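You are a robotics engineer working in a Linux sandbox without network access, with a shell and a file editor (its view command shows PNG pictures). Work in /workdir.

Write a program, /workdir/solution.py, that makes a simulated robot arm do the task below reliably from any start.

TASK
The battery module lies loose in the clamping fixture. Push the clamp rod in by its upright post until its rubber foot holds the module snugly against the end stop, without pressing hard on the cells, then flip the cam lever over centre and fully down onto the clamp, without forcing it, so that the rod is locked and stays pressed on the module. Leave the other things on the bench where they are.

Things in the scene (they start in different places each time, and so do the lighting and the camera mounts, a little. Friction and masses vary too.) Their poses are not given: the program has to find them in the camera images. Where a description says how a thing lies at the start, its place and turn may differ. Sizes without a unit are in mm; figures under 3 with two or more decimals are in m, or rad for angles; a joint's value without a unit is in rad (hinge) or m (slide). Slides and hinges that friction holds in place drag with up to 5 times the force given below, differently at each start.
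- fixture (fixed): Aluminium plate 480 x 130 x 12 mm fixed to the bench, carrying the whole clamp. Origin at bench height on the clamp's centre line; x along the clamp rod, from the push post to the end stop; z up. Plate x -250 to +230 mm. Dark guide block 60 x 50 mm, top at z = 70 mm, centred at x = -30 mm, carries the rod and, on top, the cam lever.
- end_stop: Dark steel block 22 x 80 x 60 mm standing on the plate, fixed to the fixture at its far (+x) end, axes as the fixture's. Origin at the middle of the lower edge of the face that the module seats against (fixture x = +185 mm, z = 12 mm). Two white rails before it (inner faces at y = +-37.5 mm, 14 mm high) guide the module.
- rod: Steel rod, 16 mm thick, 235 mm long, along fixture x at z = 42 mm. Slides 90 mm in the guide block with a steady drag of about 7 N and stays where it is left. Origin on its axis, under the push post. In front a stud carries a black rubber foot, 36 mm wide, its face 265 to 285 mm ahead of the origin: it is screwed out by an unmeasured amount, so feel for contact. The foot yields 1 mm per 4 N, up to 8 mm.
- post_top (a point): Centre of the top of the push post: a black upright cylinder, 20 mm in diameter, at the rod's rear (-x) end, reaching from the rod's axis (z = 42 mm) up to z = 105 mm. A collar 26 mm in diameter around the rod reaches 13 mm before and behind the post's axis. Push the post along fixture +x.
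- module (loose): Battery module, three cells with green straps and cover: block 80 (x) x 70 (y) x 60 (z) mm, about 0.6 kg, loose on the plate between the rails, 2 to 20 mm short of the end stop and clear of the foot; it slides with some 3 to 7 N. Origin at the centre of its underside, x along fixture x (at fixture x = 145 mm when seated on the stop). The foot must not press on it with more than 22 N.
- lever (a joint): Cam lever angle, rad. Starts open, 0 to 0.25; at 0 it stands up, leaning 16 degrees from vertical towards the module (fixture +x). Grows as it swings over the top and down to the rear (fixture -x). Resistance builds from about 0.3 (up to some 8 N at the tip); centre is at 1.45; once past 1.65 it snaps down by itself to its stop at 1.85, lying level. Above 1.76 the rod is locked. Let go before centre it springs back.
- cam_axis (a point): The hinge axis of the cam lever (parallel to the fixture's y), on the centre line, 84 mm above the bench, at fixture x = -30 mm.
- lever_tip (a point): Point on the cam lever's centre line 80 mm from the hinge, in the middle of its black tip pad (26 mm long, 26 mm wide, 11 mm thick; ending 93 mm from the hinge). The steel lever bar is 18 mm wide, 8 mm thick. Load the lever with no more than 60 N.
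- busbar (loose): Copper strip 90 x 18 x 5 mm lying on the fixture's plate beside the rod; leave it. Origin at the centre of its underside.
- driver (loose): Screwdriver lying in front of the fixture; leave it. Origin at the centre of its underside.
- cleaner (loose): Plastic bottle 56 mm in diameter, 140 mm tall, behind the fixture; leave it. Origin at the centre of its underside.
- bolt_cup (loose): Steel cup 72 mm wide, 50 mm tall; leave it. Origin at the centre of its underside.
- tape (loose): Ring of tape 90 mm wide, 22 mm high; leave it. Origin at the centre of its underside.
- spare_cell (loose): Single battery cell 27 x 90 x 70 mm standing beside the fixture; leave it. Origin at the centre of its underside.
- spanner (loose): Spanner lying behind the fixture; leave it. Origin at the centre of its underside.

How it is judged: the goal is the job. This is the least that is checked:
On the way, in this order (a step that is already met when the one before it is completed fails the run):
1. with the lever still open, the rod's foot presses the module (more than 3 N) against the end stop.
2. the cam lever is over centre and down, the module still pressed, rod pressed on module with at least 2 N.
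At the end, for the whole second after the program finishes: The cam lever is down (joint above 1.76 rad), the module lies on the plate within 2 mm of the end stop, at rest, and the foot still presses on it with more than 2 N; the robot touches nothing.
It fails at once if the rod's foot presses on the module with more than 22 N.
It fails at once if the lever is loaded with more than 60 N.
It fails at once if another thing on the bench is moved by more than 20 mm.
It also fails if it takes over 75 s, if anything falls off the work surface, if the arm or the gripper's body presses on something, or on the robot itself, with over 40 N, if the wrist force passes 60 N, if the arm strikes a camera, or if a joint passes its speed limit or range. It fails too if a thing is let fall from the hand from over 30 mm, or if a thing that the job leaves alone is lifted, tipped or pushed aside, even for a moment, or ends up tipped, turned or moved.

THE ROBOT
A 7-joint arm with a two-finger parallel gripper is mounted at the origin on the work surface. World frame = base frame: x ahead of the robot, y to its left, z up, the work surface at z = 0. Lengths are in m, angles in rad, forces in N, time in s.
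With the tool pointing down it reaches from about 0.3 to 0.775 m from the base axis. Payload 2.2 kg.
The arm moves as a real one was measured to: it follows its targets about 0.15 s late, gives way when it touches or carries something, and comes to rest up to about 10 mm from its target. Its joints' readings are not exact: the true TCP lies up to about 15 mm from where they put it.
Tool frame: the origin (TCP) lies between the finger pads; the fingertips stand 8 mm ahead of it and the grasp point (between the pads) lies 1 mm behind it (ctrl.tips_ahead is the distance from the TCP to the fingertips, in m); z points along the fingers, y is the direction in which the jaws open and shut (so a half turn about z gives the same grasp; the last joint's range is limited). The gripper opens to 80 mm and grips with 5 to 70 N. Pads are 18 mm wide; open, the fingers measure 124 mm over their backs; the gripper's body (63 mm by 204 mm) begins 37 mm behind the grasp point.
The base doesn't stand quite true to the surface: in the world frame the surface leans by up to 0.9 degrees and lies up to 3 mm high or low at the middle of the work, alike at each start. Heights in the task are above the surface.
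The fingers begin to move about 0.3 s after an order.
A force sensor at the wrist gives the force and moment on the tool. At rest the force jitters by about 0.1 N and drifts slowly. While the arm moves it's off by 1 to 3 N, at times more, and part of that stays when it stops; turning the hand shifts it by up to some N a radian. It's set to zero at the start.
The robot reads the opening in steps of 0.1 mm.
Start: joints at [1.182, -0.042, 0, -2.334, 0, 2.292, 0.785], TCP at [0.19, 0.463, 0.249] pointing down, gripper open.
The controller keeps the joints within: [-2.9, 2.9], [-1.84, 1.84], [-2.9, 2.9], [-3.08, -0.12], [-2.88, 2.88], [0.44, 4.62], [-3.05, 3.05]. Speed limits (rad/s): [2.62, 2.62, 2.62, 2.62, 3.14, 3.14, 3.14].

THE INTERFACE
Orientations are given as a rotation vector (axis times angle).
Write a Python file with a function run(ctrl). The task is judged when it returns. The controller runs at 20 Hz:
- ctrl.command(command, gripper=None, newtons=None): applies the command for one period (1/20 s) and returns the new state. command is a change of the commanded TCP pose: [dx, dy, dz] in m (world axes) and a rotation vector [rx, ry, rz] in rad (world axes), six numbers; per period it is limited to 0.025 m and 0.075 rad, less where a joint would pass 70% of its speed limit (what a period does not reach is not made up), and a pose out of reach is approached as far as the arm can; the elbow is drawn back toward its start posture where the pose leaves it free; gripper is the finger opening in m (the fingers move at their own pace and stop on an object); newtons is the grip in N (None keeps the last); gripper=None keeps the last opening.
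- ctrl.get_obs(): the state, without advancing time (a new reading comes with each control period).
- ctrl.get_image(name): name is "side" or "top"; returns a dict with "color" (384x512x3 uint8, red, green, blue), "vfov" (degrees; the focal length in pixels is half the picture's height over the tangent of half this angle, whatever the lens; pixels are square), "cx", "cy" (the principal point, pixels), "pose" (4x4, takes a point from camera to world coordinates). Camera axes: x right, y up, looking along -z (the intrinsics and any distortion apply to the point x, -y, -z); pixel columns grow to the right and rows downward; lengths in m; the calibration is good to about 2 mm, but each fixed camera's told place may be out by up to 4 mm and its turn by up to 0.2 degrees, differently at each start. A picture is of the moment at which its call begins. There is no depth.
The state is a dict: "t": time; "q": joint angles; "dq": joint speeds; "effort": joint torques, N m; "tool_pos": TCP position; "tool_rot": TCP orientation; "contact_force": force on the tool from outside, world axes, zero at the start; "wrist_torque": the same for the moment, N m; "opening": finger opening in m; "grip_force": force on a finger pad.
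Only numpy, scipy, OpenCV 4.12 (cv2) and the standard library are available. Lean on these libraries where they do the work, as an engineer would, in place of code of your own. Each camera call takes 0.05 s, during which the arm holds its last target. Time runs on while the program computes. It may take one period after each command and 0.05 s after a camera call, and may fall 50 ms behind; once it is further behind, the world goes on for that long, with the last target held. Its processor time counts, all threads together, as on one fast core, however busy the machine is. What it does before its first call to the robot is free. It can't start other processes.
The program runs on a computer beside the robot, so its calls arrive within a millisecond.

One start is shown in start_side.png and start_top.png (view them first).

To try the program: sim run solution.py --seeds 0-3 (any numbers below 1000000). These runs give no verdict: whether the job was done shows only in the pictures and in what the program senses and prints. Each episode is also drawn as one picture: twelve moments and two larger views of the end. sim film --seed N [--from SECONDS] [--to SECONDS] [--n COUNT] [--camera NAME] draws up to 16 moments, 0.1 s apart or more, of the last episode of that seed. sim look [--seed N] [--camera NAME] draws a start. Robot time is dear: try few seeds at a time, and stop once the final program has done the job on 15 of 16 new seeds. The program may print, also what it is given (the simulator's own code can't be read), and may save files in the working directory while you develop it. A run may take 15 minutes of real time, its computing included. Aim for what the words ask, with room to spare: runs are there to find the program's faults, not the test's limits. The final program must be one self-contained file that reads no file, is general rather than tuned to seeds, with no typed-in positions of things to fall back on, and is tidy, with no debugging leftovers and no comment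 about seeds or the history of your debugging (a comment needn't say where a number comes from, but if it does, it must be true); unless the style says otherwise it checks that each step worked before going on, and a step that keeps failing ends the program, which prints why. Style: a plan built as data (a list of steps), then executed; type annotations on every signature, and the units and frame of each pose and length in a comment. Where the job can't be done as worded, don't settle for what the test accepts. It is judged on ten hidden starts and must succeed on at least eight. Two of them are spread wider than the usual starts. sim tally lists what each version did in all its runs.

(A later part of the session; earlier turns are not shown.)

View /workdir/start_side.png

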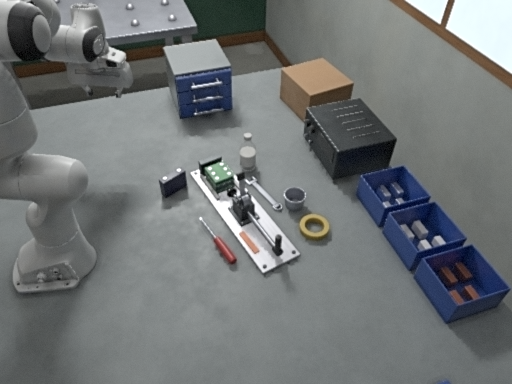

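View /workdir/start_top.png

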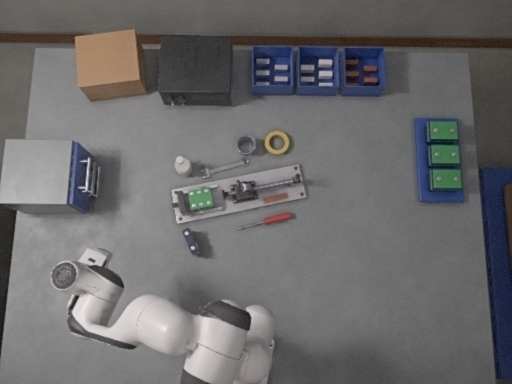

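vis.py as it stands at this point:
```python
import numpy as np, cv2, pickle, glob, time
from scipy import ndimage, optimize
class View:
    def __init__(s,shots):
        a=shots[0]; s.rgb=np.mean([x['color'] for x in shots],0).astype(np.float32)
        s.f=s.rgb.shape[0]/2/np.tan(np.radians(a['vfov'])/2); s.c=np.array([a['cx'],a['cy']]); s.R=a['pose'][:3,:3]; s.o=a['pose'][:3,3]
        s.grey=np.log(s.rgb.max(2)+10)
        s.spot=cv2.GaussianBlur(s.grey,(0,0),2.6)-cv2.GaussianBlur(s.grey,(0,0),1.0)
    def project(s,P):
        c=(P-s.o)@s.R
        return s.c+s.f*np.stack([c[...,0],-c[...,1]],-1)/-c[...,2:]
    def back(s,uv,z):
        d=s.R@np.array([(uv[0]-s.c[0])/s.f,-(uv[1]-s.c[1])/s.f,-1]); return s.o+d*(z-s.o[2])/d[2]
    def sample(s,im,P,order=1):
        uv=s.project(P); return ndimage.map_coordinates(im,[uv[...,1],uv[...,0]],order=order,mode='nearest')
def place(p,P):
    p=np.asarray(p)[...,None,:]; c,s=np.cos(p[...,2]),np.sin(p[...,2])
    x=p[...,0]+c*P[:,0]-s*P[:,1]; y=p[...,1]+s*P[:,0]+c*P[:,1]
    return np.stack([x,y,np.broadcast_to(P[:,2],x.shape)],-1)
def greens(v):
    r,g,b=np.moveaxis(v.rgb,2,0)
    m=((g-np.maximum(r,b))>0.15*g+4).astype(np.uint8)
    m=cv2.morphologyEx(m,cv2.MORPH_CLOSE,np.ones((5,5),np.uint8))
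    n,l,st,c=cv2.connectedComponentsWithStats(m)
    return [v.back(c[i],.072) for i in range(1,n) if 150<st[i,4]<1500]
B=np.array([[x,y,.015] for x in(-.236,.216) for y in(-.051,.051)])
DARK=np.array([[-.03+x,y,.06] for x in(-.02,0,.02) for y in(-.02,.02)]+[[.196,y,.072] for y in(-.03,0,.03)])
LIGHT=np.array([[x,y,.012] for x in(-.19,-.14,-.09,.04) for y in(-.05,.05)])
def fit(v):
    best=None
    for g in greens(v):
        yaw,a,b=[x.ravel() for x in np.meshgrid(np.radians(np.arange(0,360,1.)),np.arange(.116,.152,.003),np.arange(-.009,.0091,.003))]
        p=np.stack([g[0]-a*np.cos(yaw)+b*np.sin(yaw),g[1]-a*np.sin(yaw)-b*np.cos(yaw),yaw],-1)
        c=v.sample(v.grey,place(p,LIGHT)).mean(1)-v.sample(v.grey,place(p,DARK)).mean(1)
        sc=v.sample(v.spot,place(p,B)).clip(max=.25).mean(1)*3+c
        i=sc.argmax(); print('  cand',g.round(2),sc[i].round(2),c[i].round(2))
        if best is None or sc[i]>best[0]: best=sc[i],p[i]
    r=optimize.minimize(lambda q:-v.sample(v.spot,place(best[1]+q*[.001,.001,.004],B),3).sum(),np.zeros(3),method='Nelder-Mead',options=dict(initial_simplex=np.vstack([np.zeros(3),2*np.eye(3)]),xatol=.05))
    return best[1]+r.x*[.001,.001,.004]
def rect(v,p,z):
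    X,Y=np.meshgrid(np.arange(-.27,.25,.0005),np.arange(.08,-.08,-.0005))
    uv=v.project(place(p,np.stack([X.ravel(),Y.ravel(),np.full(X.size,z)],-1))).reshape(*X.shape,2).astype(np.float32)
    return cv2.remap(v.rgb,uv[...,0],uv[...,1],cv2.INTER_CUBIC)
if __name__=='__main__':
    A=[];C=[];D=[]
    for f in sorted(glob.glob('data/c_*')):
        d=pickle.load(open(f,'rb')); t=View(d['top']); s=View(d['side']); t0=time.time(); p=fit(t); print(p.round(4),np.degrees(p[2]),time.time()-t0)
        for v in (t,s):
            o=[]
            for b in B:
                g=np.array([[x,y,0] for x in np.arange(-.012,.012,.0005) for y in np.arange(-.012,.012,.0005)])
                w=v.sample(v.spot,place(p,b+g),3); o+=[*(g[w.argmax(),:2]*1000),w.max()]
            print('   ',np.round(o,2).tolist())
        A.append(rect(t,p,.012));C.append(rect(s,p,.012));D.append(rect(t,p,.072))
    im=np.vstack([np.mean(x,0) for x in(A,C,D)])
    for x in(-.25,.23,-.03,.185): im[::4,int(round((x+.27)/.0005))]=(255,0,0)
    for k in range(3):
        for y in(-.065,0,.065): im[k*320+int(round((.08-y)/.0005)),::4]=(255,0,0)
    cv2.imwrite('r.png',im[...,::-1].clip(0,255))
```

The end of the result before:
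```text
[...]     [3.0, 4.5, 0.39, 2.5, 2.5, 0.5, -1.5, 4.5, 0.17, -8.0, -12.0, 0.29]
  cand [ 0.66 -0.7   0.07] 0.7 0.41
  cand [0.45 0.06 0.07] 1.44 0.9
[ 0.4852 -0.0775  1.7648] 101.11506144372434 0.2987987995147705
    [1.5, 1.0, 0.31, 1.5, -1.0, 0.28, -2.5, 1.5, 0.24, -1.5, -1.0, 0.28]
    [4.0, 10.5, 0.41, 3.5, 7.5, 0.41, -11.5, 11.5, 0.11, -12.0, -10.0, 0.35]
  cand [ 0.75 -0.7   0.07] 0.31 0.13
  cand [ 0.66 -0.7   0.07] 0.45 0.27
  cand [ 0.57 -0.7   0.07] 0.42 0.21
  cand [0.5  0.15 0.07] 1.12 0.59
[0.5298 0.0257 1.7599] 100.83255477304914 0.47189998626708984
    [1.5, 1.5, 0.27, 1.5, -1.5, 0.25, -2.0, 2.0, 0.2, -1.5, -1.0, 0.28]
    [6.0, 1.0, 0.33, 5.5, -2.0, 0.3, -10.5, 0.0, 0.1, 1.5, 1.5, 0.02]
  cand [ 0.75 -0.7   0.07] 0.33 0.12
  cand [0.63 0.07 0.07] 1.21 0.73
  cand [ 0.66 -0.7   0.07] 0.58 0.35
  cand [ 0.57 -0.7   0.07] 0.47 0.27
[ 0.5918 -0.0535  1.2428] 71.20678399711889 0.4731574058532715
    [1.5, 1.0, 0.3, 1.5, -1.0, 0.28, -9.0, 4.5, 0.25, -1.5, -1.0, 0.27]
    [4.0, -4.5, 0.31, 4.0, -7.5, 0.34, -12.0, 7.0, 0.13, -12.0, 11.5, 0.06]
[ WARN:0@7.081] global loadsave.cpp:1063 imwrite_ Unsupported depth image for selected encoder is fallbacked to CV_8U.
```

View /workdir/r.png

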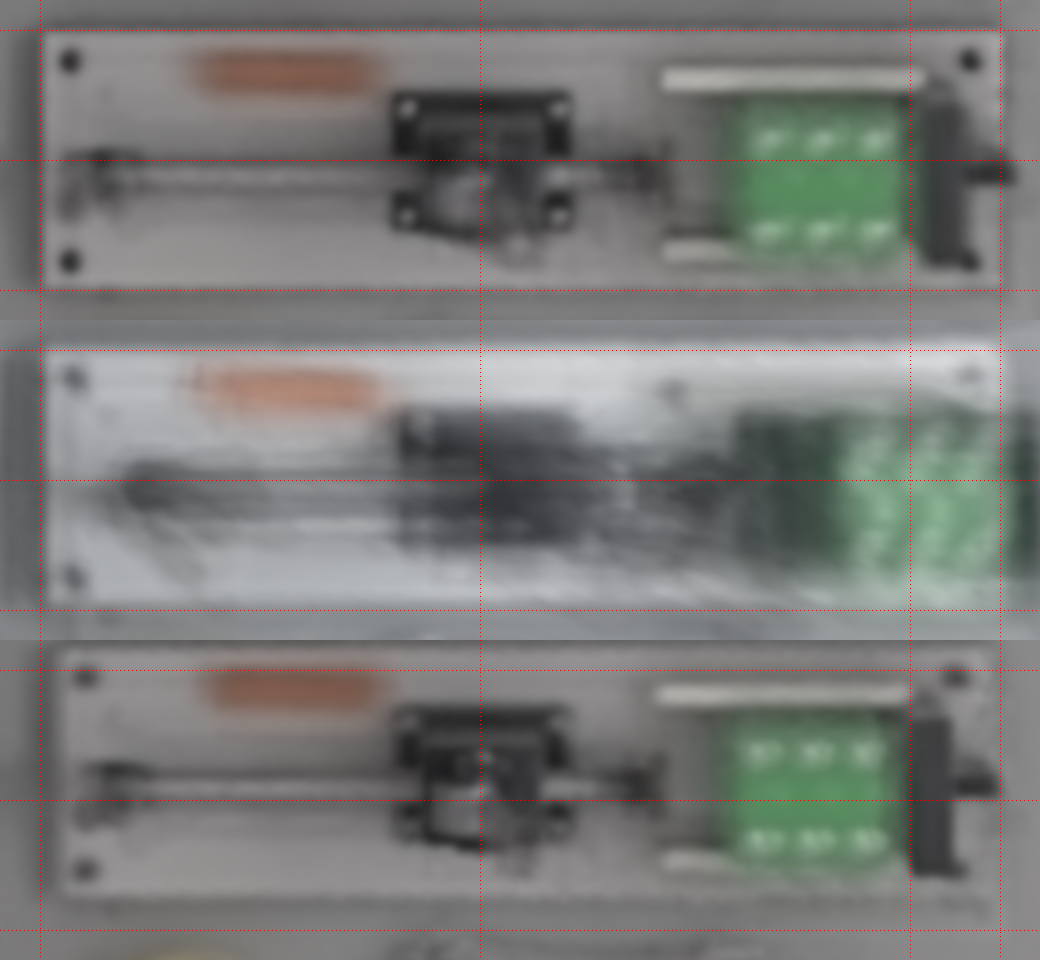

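```bash
cd /workdir; cat > part_vision.py <<'E'
from __future__ import annotations

from dataclasses import dataclass, field, replace
from typing import Any, Callable, Sequence

import cv2
import numpy as np
from scipy import ndimage, optimize
from scipy.spatial.transform import Rotation

Array = np.ndarray

# ---- The clamp. Lengths in m, in the fixture frame: x along the rod towards the end stop, z up from the bench.
PLATE_TOP = 0.012
STOP_X = 0.185              # face of the end stop
MODULE_LENGTH = 0.080
MODULE_TOP = 0.072
ROD_Z = 0.042
POST_TOP = 0.105
POST_RADIUS = 0.010
FOOT_REACH = (0.265, 0.285)  # least and most distance from the post's axis to the foot's face
HINGE_X, HINGE_Z = -0.030, 0.084
LEVER_LEAN = np.radians(16)  # rad from vertical towards +x at lever angle 0
LEVER_LENGTH = 0.093
LEVER_DOWN = 1.85            # rad, lever angle on its stop
PAD_RADIUS = 0.080           # hinge to the middle of the lever's tip pad
PAD_HALF_THICKNESS = 0.0055


class StepFailed(Exception):
    """A step did not have the effect it should have."""


# ======================================================================== Vision

@dataclass(frozen=True)
class Clamp:
    """What the cameras see of the clamp."""
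    x: float                # m, world frame: fixture origin
    y: float                # m, world frame
    yaw: float              # rad, from world x to fixture x
    post: float = -0.215    # m, fixture x of the post's axis (default: a seed for the fit, mid-way behind the block)
    gap: float = 0.010      # m, module to end stop


def to_world(poses: Array, points: Array) -> Array:
    """Fixture-frame points (n, 3) [m] in the world frame, for poses (..., 3) of x, y [m] and yaw [rad]."""
    x, y, yaw = np.moveaxis(np.asarray(poses)[..., None, :], -1, 0)
    flat = x + 1j * y + np.exp(1j * yaw) * (points[:, 0] + 1j * points[:, 1])
    return np.stack([flat.real, flat.imag, np.broadcast_to(points[:, 2], flat.shape)], axis=-1)


def band_pass(image: Array) -> Array:
    """Keep the detail of a picture and drop noise, glare and soft shadows."""
    return cv2.GaussianBlur(image, (0, 0), 0.8) - cv2.GaussianBlur(image, (0, 0), 2.5)


class View:
    """The mean of a few pictures from one camera, with its calibration."""

    def __init__(self, shots: Sequence[dict[str, Any]]) -> None:
        self.rgb = np.mean([shot["color"] for shot in shots], axis=0).astype(np.float32)
        self.focal = self.rgb.shape[0] / 2 / np.tan(np.radians(shots[0]["vfov"]) / 2)  # px
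        self.centre = np.array([shots[0]["cx"], shots[0]["cy"]])                       # px
        self.axes, self.origin = shots[0]["pose"][:3, :3], shots[0]["pose"][:3, 3]     # world frame, m
        self.shade = np.log(self.rgb.max(axis=2) + 20)
        self.detail = band_pass(self.shade)

    def project(self, points: Array) -> Array:
        """Pixels (column, row) of world points [m]."""
        local = (points - self.origin) @ self.axes
        return self.centre + self.focal * local[..., :2] * [1, -1] / -local[..., 2:]

    def on_level(self, pixel: Array, height: float) -> Array:
        """The world point [m] seen at a pixel, given its height [m]."""
        ray = self.axes @ np.append((pixel - self.centre) * [1, -1] / self.focal, -1)
        return self.origin + ray * (height - self.origin[2]) / ray[2]

    def mean_shade(self, points: Array) -> Array:
        """Mean log brightness over each set of world points (..., n, 3) [m]."""
        pixels = self.project(points)
        return ndimage.map_coordinates(self.shade, [pixels[..., 1], pixels[..., 0]], order=1, mode="nearest").mean(-1)

    def green_covers(self) -> list[Array]:
        """World points [m] of the green patches that have about the size of a module's cover."""
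        red, green, blue = np.moveaxis(self.rgb, 2, 0)
        mask = (green - np.maximum(red, blue) > 0.15 * green + 4).astype(np.uint8)
        mask = cv2.morphologyEx(mask, cv2.MORPH_CLOSE, np.ones((5, 5), np.uint8))
        _, _, stats, centres = cv2.connectedComponentsWithStats(mask)
        return [self.on_level(c, MODULE_TOP) for c, area in zip(centres, stats[:, cv2.CC_STAT_AREA]) if 150 < area < 1500]


def box(x: tuple[float, float], y: tuple[float, float], z: tuple[float, float]) -> Array:
    """Corners of a box, from its extents [m]."""
    return np.array([[a, b, c] for a in x for b in y for c in z])


def cylinder(x: float, y: float, radius: float, z: tuple[float, float]) -> Array:
    """Rim points of an upright cylinder; all lengths in m."""
    turn = np.linspace(0, 2 * np.pi, 12, endpoint=False)
    return np.vstack([np.column_stack([x + radius * np.cos(turn), y + radius * np.sin(turn), np.full(12, h)]) for h in z])


def clamp_solids(clamp: Clamp) -> list[tuple[Array, int]]:
    """The clamp as convex solids (fixture frame, m), each with a grey level, in drawing order."""
    black, dark, green, white = 25, 45, 120, 190
    middle = STOP_X - clamp.gap - MODULE_LENGTH / 2
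    module_x = (middle - MODULE_LENGTH / 2, middle + MODULE_LENGTH / 2)
    collar = cylinder(-ROD_Z, 0, 0.013, (clamp.post - 0.013, clamp.post + 0.013))[:, ::-1] * [1, 1, -1]
    return [
        *[(cylinder(x, y, 0.006, (PLATE_TOP, 0.016)), dark) for x in (-0.235, 0.215) for y in (-0.05, 0.05)],  # bolts
        *[(box((0.061, STOP_X), (s * 0.0375, s * 0.0455), (PLATE_TOP, 0.026)), white) for s in (-1, 1)],       # rails
        (box((STOP_X, STOP_X + 0.022), (-0.04, 0.04), (PLATE_TOP, MODULE_TOP)), dark),                         # end stop
        (box(module_x, (-0.035, 0.035), (PLATE_TOP, MODULE_TOP)), 75),                                         # module
        (box(module_x, (-0.035, 0.035), (MODULE_TOP, MODULE_TOP)), green),                                     # cover
        *[(cylinder(middle + x, y, 0.0055, (MODULE_TOP, 0.077)), white)                                        # terminals
          for x in (-0.026, 0, 0.026) for y in (-0.022, 0.022)],
        (box((-0.075, 0.015), (-0.035, 0.035), (PLATE_TOP, 0.020)), dark),                                     # flange
        (box((-0.060, 0.0), (-0.025, 0.025), (PLATE_TOP, 0.070)), dark),                                       # guide block
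        (collar, dark),
        (cylinder(clamp.post, 0, POST_RADIUS, (ROD_Z, POST_TOP)), dark),
    ]


def likeness(view: View, clamp: Clamp) -> float:
    """Correlation (-1 to 1) between a picture and a drawing of the clamp, over the plate and what stands on it."""
    zoom, subpixel_bits = 4, 4
    pose = np.array([clamp.x, clamp.y, clamp.yaw])
    solids = clamp_solids(clamp)
    plate = box((-0.247, 0.227), (-0.062, 0.062), (PLATE_TOP, PLATE_TOP))
    shapes = [plate] + [points for points, _ in solids]
    pixels = view.project(to_world(pose, np.vstack(shapes)))
    low = np.maximum(pixels.min(axis=0).astype(int) - 8, 0)
    high = np.minimum(pixels.max(axis=0).astype(int) + 8, view.shade.shape[::-1])
    if (high - low).min() < 16:
        return -1.0
    size = tuple(int(n) for n in high - low)
    drawing = np.full((size[1] * zoom, size[0] * zoom), 135, np.uint8)
    covered = np.zeros_like(drawing)
    fixed_point = np.round(((pixels - low + 0.5) * zoom - 0.5) * 2 ** subpixel_bits).astype(np.int32)
    outlines = np.split(fixed_point, np.cumsum([len(points) for points in shapes])[:-1])
    for outline, grey in zip(outlines, [135] + [grey for _, grey in solids]):
        hull = cv2.convexHull(outline)
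        cv2.fillConvexPoly(drawing, hull, grey, cv2.LINE_8, subpixel_bits)
        cv2.fillConvexPoly(covered, hull, 255, cv2.LINE_8, subpixel_bits)
    drawn = band_pass(np.log(cv2.resize(drawing, size, interpolation=cv2.INTER_AREA).astype(np.float32) + 20))
    seen = view.detail[low[1]:high[1], low[0]:high[0]]
    weight = cv2.GaussianBlur(cv2.resize(covered, size, interpolation=cv2.INTER_AREA).astype(np.float32), (0, 0), 1.0)
    return float((weight * drawn * seen).sum() / np.sqrt((weight * drawn ** 2).sum() * (weight * seen ** 2).sum() + 1e-9))


def best_on_grid(view: View, clamp: Clamp, **offsets: Array) -> Clamp:
    """The best match among all combinations of the offsets [m or rad] to the named fields."""
    grid = np.stack(np.meshgrid(*offsets.values()), axis=-1).reshape(-1, len(offsets))
    trials = [replace(clamp, **{name: getattr(clamp, name) + d for name, d in zip(offsets, row)}) for row in grid]
    return max(trials, key=lambda trial: likeness(view, trial))


def refine(view: View, clamp: Clamp, **steps: float) -> Clamp:
    """Climb to the best match nearby, varying the named fields, at first by the given steps [m or rad]."""
    def moved(amounts: Array) -> Clamp:
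        return replace(clamp, **{name: getattr(clamp, name) + a * steps[name] for name, a in zip(steps, amounts)})

    simplex = np.vstack([np.zeros(len(steps)), np.eye(len(steps))])
    result = optimize.minimize(lambda amounts: -likeness(view, moved(amounts)), simplex[0], method="Nelder-Mead",
                               options={"initial_simplex": simplex, "xatol": 0.05, "fatol": 1e-3, "maxfev": 200})
    return moved(result.x)


def rough_pose(view: View, cover: Array) -> Clamp:
    """Swing the fixture about a module's cover (world frame, m) until its dark parts and bare plate fit the picture."""
    dark = np.vstack([box((-0.05, -0.01), (-0.02, 0.02), (0.05, 0.06)), box((0.192, 0.2), (-0.03, 0.03), (0.07, 0.072))])
    bare = np.array([[x, y, PLATE_TOP] for x in (-0.19, -0.14, -0.09, 0.04) for y in (-0.05, 0.05)])
    yaw = np.radians(np.arange(-180, 180))
    ahead = STOP_X - Clamp.gap - MODULE_LENGTH / 2
    poses = np.column_stack([cover[0] - ahead * np.cos(yaw), cover[1] - ahead * np.sin(yaw), yaw])
    contrast = view.mean_shade(to_world(poses, bare)) - view.mean_shade(to_world(poses, dark))
    pose = poses[ndimage.gaussian_filter1d(contrast, 2, mode="wrap").argmax()]
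    swings = [Clamp(cover[0] - ahead * np.cos(a), cover[1] - ahead * np.sin(a), a) for a in pose[2] + np.radians(np.arange(-8, 9))]
    return max(swings, key=lambda clamp: likeness(view, clamp))


def locate(top: View, side: View) -> Clamp:
    """Find the clamp in the top picture, then let the side picture share in its place."""
    candidates = [rough_pose(top, cover) for cover in top.green_covers()]
    if not candidates:
        raise StepFailed("no battery module in the top picture")
    clamp = max(candidates, key=lambda candidate: likeness(top, candidate))
    clamp = refine(top, clamp, x=0.004, y=0.004, yaw=0.015)
    clamp = best_on_grid(top, clamp, post=np.arange(-0.033, 0.06, 0.003))
    clamp = best_on_grid(top, clamp, gap=np.arange(-0.010, 0.016, 0.002))
    clamp = refine(top, clamp, x=0.002, y=0.002, yaw=0.008, post=0.002, gap=0.002)
    shifts = np.arange(-0.016, 0.017, 0.004)
    from_side = refine(side, best_on_grid(side, clamp, x=shifts, y=shifts), x=0.002, y=0.002, yaw=0.008, post=0.002, gap=0.002)
    return clamp, from_side
E
cat > tv.py <<'E'
from part_vision import *
import pickle,glob,time
out=[]
for f in sorted(glob.glob('data/c_*')):
    d=pickle.load(open(f,'rb')); t=View(d['top']); s=View(d['side']); t0=time.process_time(); a,b=locate(t,s)
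    print(f"{a.x:.4f} {a.y:.4f} yaw {np.degrees(a.yaw):.2f} {np.degrees(b.yaw-a.yaw):.2f} d {1e3*(b.x-a.x):.1f} {1e3*(b.y-a.y):.1f} post {1e3*a.post:.1f} {1e3*b.post:.1f} gap {1e3*a.gap:.1f} {1e3*b.gap:.1f} ncc {likeness(t,a):.2f} {likeness(s,b):.2f} t {time.process_time()-t0:.2f}",[round(likeness(t,rough_pose(t,c)),2) for c in t.green_covers()])
    row=[]
    for v,c in((t,a),(s,b)):
        ce=v.project(np.array([c.x,c.y,.03])).astype(int)-[80,70]
        im=cv2.resize(v.rgb[ce[1]:ce[1]+150,ce[0]:ce[0]+160],None,fx=5,fy=5,interpolation=cv2.INTER_CUBIC).clip(0,255).astype(np.uint8)
        for P,g in clamp_solids(c):
            uv=(v.project(to_world([c.x,c.y,c.yaw],P))-ce+.5)*5-.5
            cv2.polylines(im,[cv2.convexHull(np.round(uv).astype(np.int32))],True,(255,0,0),1)
        row.append(im)
    out.append(np.hstack(row))
cv2.imwrite('r.png',np.vstack([out[4],out[10]])[...,::-1])
E
python3 tv.py
```

View /workdir/r.png

```text
0.5687 0.0682 yaw 104.00 -0.38 d 5.4 -14.3 post -217.1 -216.9 gap 10.2 15.3 ncc 0.51 0.55 t 0.39 [0.19, 0.11, -0.01, 0.34]
0.5081 0.0088 yaw 70.51 0.32 d -5.5 -2.7 post -211.3 -210.3 gap 6.0 11.1 ncc 0.61 0.53 t 0.36 [0.24, 0.1, 0.08, 0.53]
0.6079 -0.0256 yaw 73.60 -0.00 d -3.8 3.5 post -208.5 -209.3 gap 11.0 13.3 ncc 0.61 0.52 t 0.36 [0.31, 0.05, 0.45]
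0.6039 -0.1270 yaw 84.18 0.20 d 1.8 2.3 post -222.5 -224.4 gap 11.0 19.0 ncc 0.54 0.54 t 0.42 [0.24, 0.31, 0.1, 0.07]
0.4765 0.1010 yaw 81.33 -0.06 d 0.1 2.0 post -216.6 -218.8 gap 17.2 19.8 ncc 0.54 0.50 t 0.37 [0.07, -0.04, 0.25]
0.5302 0.0337 yaw 79.46 -0.27 d -0.4 0.8 post -208.2 -209.7 gap 6.6 15.6 ncc 0.65 0.47 t 0.45 [0.31, 0.18, 0.45, -0.01]
0.6357 0.0340 yaw 103.36 -0.56 d 4.7 4.1 post -218.5 -218.7 gap 2.9 6.1 ncc 0.67 0.55 t 0.40 [0.15, 0.07, 0.46, 0.08]
0.7375 -0.5630 yaw -85.00 -0.26 d 21.5 14.0 post -247.9 -252.6 gap 10.0 7.8 ncc 0.37 0.19 t 0.40 [0.05, 0.28, 0.1, 0.09, 0.24]
Traceback (most recent call last):
  File "/workdir/tv.py", line 15, in <module>
    out.append(np.hstack(row))
               ~~~~~~~~~^^^^^
ValueError: all the input array dimensions except for the concatenation axis must match exactly, but along dimension 0, the array at index 0 has size 750 and the array at index 1 has size 480
```

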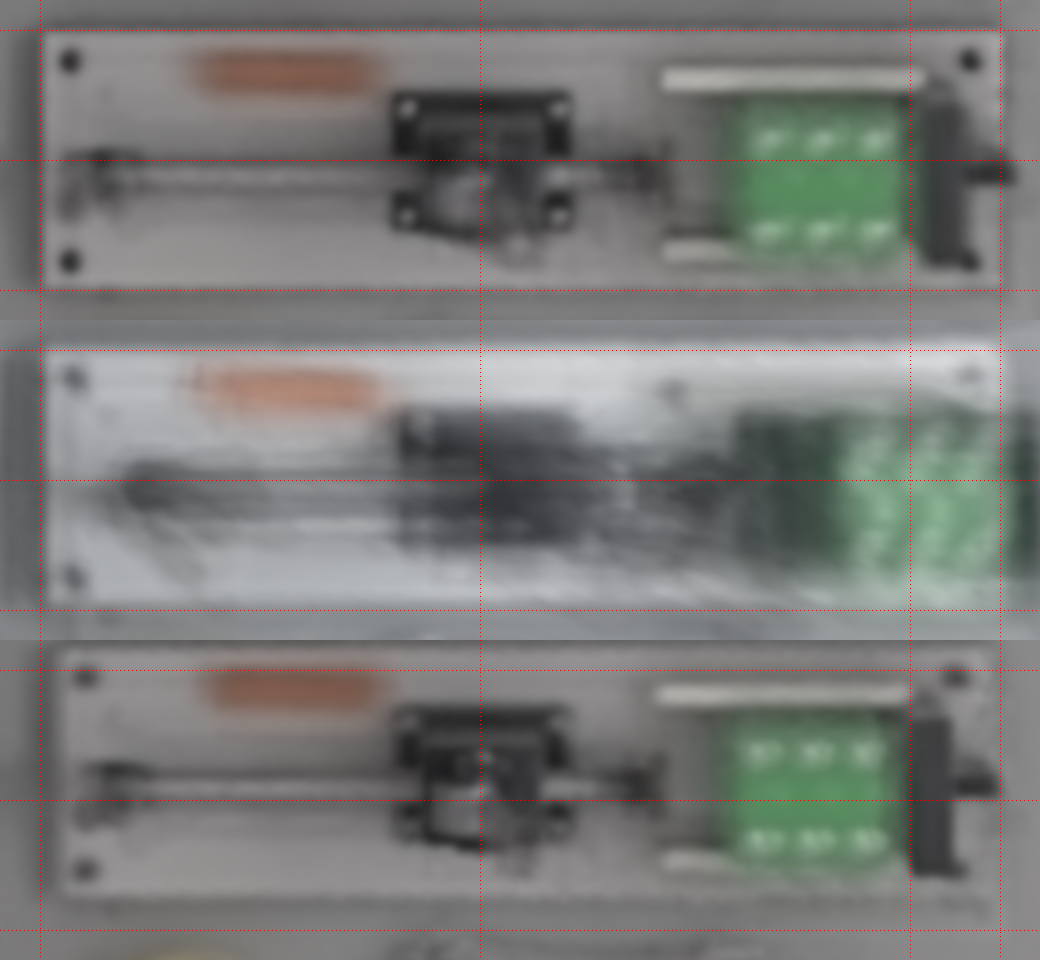

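```bash
cd /workdir; python3 - <<'E'
s=open('part_vision.py').read()
s=s.replace('''    candidates = [rough_pose(top, cover) for cover in top.green_covers()]
''','''    candidates = [rough_pose(top, cover) for cover in top.green_covers() if np.hypot(*cover[:2]) < 0.95]
    shifts = np.arange(-0.008, 0.009, 0.004)
    candidates = [refine(top, best_on_grid(top, c, x=shifts, y=shifts), x=0.003, y=0.003, yaw=0.015) for c in candidates]
''').replace('''    clamp = refine(top, clamp, x=0.004, y=0.004, yaw=0.015)
''','')
open('part_vision.py','w').write(s)
E
python3 tv.py
```

View /workdir/r.png

```text
0.5687 0.0682 yaw 104.01 -0.35 d 4.3 -14.1 post -217.6 -218.0 gap 10.4 14.9 ncc 0.51 0.56 t 0.46 [0.19, 0.11, -0.01, 0.34]
0.5084 0.0093 yaw 70.55 0.16 d -6.0 -3.8 post -211.2 -211.1 gap 6.5 10.3 ncc 0.62 0.53 t 0.45 [0.24, 0.1, 0.08, 0.53]
0.6078 -0.0259 yaw 73.56 0.09 d -3.5 3.6 post -208.2 -208.3 gap 11.5 13.2 ncc 0.61 0.52 t 0.46 [0.31, 0.05, 0.45]
0.6039 -0.1270 yaw 84.26 0.15 d 1.7 2.5 post -222.9 -224.3 gap 11.9 19.2 ncc 0.55 0.54 t 0.44 [0.24, 0.31, 0.1, 0.07]
0.4766 0.1010 yaw 81.41 -0.05 d -0.1 2.2 post -216.3 -219.2 gap 17.0 20.0 ncc 0.53 0.50 t 0.40 [0.07, -0.04, 0.25]
0.5302 0.0338 yaw 79.47 -0.28 d -0.5 0.8 post -208.4 -208.9 gap 7.0 15.2 ncc 0.65 0.47 t 0.45 [0.31, 0.18, 0.45, -0.01]
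0.6359 0.0338 yaw 103.41 -0.51 d 4.1 4.6 post -217.8 -219.1 gap 2.7 6.5 ncc 0.67 0.55 t 0.41 [0.15, 0.07, 0.46, 0.08]
0.6082 -0.0319 yaw 101.50 -0.26 d -1.9 -4.6 post -220.5 -220.3 gap 1.2 7.4 ncc 0.61 0.60 t 0.51 [0.05, 0.28, 0.1, 0.09, 0.24]
0.6253 -0.0192 yaw 79.00 0.14 d -2.8 4.3 post -222.7 -224.3 gap 12.7 17.8 ncc 0.56 0.59 t 0.45 [0.19, 0.34, 0.11, 0.09]
0.4856 -0.0786 yaw 101.22 0.11 d -9.7 2.0 post -207.9 -209.6 gap 2.7 10.7 ncc 0.58 0.47 t 0.37 [0.08, 0.29]
0.5301 0.0242 yaw 100.88 0.10 d -1.4 6.2 post -218.4 -221.2 gap 8.5 14.5 ncc 0.61 0.54 t 0.45 [0.3, 0.08, 0.07, 0.54]
0.5911 -0.0559 yaw 71.07 0.17 d 7.4 4.3 post -205.2 -205.9 gap 16.2 18.4 ncc 0.52 0.53 t 0.41 [0.35, 0.27, 0.07, -0.04]
```

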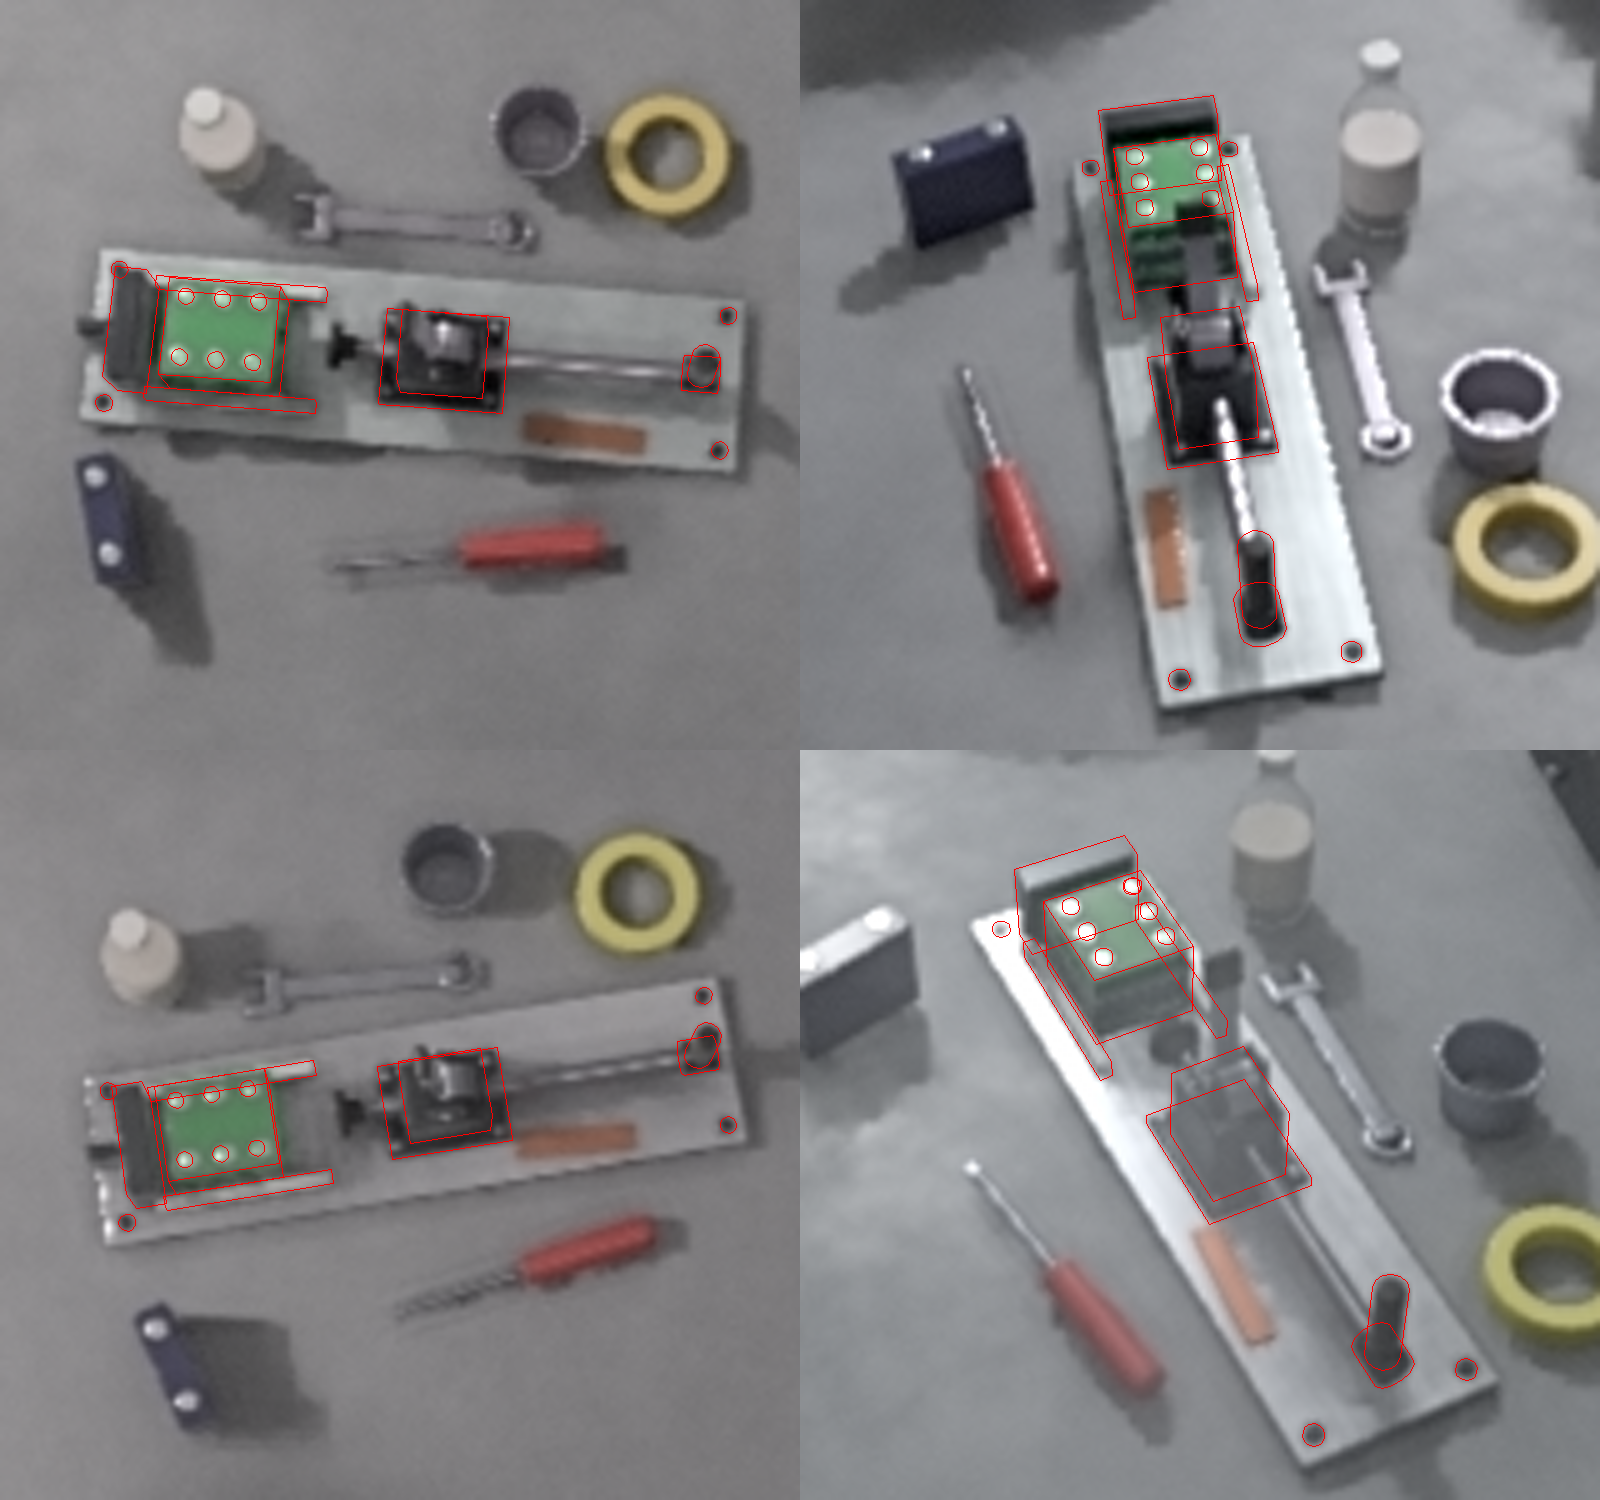

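```bash
cd /workdir; cat > exp_tail.py <<'E'

import pickle,time
class A:
    def __init__(s,c):
        s.c=c; s.o=c.get_obs(); s.tg=s.o['tool_pos'].copy(); s.R=Rotation.from_rotvec(s.o['tool_rot']); s.log=[]; s.tag=''; s.M=np.eye(3); s.O=np.zeros(3)
    def loc(s,p): return (p-s.O)@s.M
    @property
    def p(s): return s.loc(s.o['tool_pos'])
    @property
    def f(s): return s.o['contact_force']@s.M
    def step(s,d=np.zeros(3),r=np.zeros(3),g=None,n=None):
        w=s.M@d; s.tg=s.tg+w; s.R=Rotation.from_rotvec(r)*s.R
        s.o=s.c.command(np.r_[w,r],g,n)
        e=(Rotation.from_rotvec(s.o['tool_rot'])*s.R.inv()).as_rotvec()@s.M
        s.log.append((s.tag,s.o['t'],*s.loc(s.tg),*s.p,*s.f,*(s.o['wrist_torque']@s.M),s.o['opening'],s.o['grip_force'],*e,*s.o['effort']))
    def wait(s,t,g=None,n=None):
        F=[]
        for _ in range(int(t*20)): s.step(g=g,n=n); F.append(s.f)
        return np.mean(F[-4:],0)
    def rel(s,d,T,r=np.zeros(3)):
        u=np.linspace(0,1,int(T*20)+1); u=u**3*(10-15*u+6*u*u)
        for k in np.diff(u): s.step(np.array(d)*k,r*k)
    def go(s,p,T,fix=2):
        s.rel(np.array(p)-s.p,T); s.wait(.3)
        for _ in range(fix): s.rel(np.array(p)-s.p,.2); s.wait(.3)
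    def touch(s,d,v,F,mx):
        f0=s.wait(.3); d=np.array(d,float)
        for i in range(int(mx/v*20)):
            s.step(d*v/20)
            if -(s.f-f0)@d>F: break
        else: print('no touch',s.tag)
        s.wait(.4); print(s.tag,(s.p*1e3).round(1),(s.f-f0).round(1)); return s.p.copy()
def run(ctrl):
    t,sd=[View([ctrl.get_image(n) for _ in range(3)]) for n in('top','side')]
    c,b=locate(t,sd); print(c,b)
    a=A(ctrl); yaw=(c.yaw+b.yaw)/2
    a.M=Rotation.from_rotvec([0,0,yaw]).as_matrix(); a.O=np.array([(c.x+b.x)/2,(c.y+b.y)/2,0.008]); px=(c.post+b.post)/2
    try:
        Rg=Rotation.from_rotvec([0,0,yaw])*Rotation.from_rotvec([np.pi,0,0])
        a.tag='transit'; a.rel(np.array([px,0,.24])-a.p,3,(Rg*a.R.inv()).as_rotvec())
        a.tag='hover'; a.go([px,0,.135],1.2)
        a.tag='down'; a.go([px,0,.083],1.2)
        a.tag='close'; f0=a.wait(.3); a.wait(1.5,0,5)
        a.tag='centre'
        for i in range(40): a.step(np.array([0,np.clip((a.f-f0)[1]*.0001,-.0005,.0005),0]))
        y=a.p[1]; print('y',y,a.o['opening'],a.f-f0)
        a.tag='open'; a.wait(.7,.05)
        a.tag='back'; a.go([px-.045,y,.083],1,0); a.wait(1,0,40)
        a.tag='tx'; x=a.touch([1,0,0],.012,3,.05)[0]
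        a.tag='up'; a.rel([-.006,0,0],.3); a.rel([0,0,.045],.8); a.go([x+.02,y,.125],.6,1)
        a.tag='tz'; z=a.touch([0,0,-1],.012,3,.05)[2]
        a.tag='b'; a.rel([0,0,.012],.4); a.go([x-.008,y,z+.01],.6,0); a.go([x-.008,y,z-.022],.8,1)
        a.tag='push'; f0=a.wait(.4); H=[]
        for i in range(400):
            a.step(np.array([.006/20,0,0])); F=-(a.f-f0)[0]
            if x+.005<a.p[0]<x+.011: H.append(F)
            if F>52 or (a.p[0]>x+.011 and F>np.median(H)+12): break
        a.tag='hold'; a.wait(.6); xe=a.p[0]
        a.tag='rel'; a.go([xe-.006,y,z-.022],1,0)
        a.tag='re1'; a.touch([1,0,0],.005,3,.02); a.rel([-.006,0,0],.4); a.wait(4)
        a.tag='re2'; a.touch([1,0,0],.005,3,.02); a.rel([-.008,0,0],.4)
        off=np.array([x+.02-px,y,z-.105])
        a.tag='tolever'; a.rel([0,0,.13],1.2); a.go(off+[.03,0,.21],1.5,0); a.go(off+[.03,0,.158],1,1)
        a.tag='lever'; f0=a.wait(.3); bias=a.loc(a.tg)-a.p
        def P(ph): return off+[HINGE_X-.078*np.sin(ph)+.005*np.cos(ph)+.009,0,HINGE_Z+.078*np.cos(ph)+.005*np.sin(ph)]
        a.rel(P(-.35)-a.p,1)
        ph=np.linspace(-.35,1.7,130)
        for p0,p1 in zip(ph,ph[1:]):
            a.step(P(p1)-P(p0))
            if np.linalg.norm(a.f-f0)>22 or (p1>1.45 and (a.f-f0)[2]>8): break
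        a.wait(.5); print('lever',p1,(a.p-off)*1e3,a.f-f0)
        a.tag='away'; a.rel([0,0,.1],1.2); a.wait(.5)
    finally:
        pickle.dump(a.log,open('log.pkl','wb'))
E
cat part_vision.py exp_tail.py > exp.py; sim run exp.py --seeds 0
cat > plot.py <<'E'
import pickle,sys,numpy as np,cv2
def plot(series,x,name,marks=(),W=1700,H=230):
    im=np.full((H*len(series),W,3),255,np.uint8)
    X=(60+(x-x.min())/(np.ptp(x)+1e-9)*(W-80)).astype(int)
    for k,(lab,Y) in enumerate(series):
        Y=np.atleast_2d(Y.T); lo,hi=Y.min(),Y.max(); m=lambda y:(k*H+H-20-(y-lo)/(hi-lo+1e-9)*(H-35)).astype(int)
        for v in np.linspace(lo,hi,6):
            yy=int(m(np.array(v))); cv2.line(im,(60,yy),(W,yy),(225,)*3); cv2.putText(im,f'{v:.1f}',(2,yy+4),0,.4,(0,0,0))
        for y,c in zip(Y,[(0,0,220),(0,150,0),(220,0,0),(0,0,0)]): cv2.polylines(im,[np.stack([X,m(y)],1).astype(np.int32)],False,c,1,cv2.LINE_AA)
        cv2.putText(im,lab,(70,k*H+14),0,.5,(0,0,0))
    for v in np.linspace(x.min(),x.max(),15): cv2.putText(im,f'{v:.1f}',(int(50+(v-x.min())/np.ptp(x)*(W-80)),im.shape[0]-4),0,.4,(0,0,0))
    for j,(i,t) in enumerate(marks): cv2.line(im,(X[i],0),(X[i],im.shape[0]),(190,)*3); cv2.putText(im,t,(X[i]+2,30+12*(j%3)),0,.4,(120,0,120))
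    cv2.imwrite(name,im)
if __name__=='__main__':
    L=pickle.load(open(sys.argv[1],'rb'))
    if len(sys.argv)>2: L=[l for l in L if l[0] in sys.argv[2:]]
    tags=[l[0] for l in L]; D=np.array([l[1:] for l in L])
    plot([('pos',D[:,4:7]*1e3),('target-pos',((D[:,1:4]-D[:,4:7])*1e3).clip(-40,40)),('force',D[:,7:10]),('opening,grip',D[:,13:15]*[1e3,1]),('rot err mrad',(D[:,15:18]*1e3).clip(-80,80))],D[:,0],'p.png',[(i,t) for i,t in enumerate(tags) if i==0 or t!=tags[i-1]])
E
python3 plot.py log.pkl; ls pics
```

View /workdir/p.png

```text
seed 0: ran (66.09 s, 0.29 s of it while the program computed)
  peaks (forces smoothed over 0.04 s; joint_speed as a share of its limit): {'wrist_N': 21.99, 'joint_speed': 0.32}
  printed:
    Clamp(x=np.float64(0.5083800502591009), y=np.float64(0.009283323263630343), yaw=np.float64(1.2314103570000656), post=np.float64(-0.21123075590033072), gap=np.float64(0.006513858750258991)) Clamp(x=np.float64(0.5023770436914925), y=np.float64(0.005434390698371333), yaw=np.float64(1.234256819446938), post=np.float64(-0.21106447080882185), gap=np.float64(0.010320208559943402))
    y -0.0032602295274243545 0.019982 [ 1.01932907 -0.02353384  6.8270415 ]
    tx [-233.5   -4.1   84.8] [-3.9  0.6  1. ]
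    tz [-212.3    5.1  109.4] [0.5 3.6 6.3]
    re1 [-187.9   -3.8   88. ] [-3.2  0.3  0.2]
    re2 [-187.9   -3.8   88. ] [-3.4  0.2  0.2]
    lever 1.6364341085271317 [-96.25320638  -1.8897197   89.82658163] [-0.17671985  4.37122676 10.246352  ]
seed 0 drawn, picture: /workdir/pics/film_13_0.png
1 run
film_13_0.png
look_1.png
```

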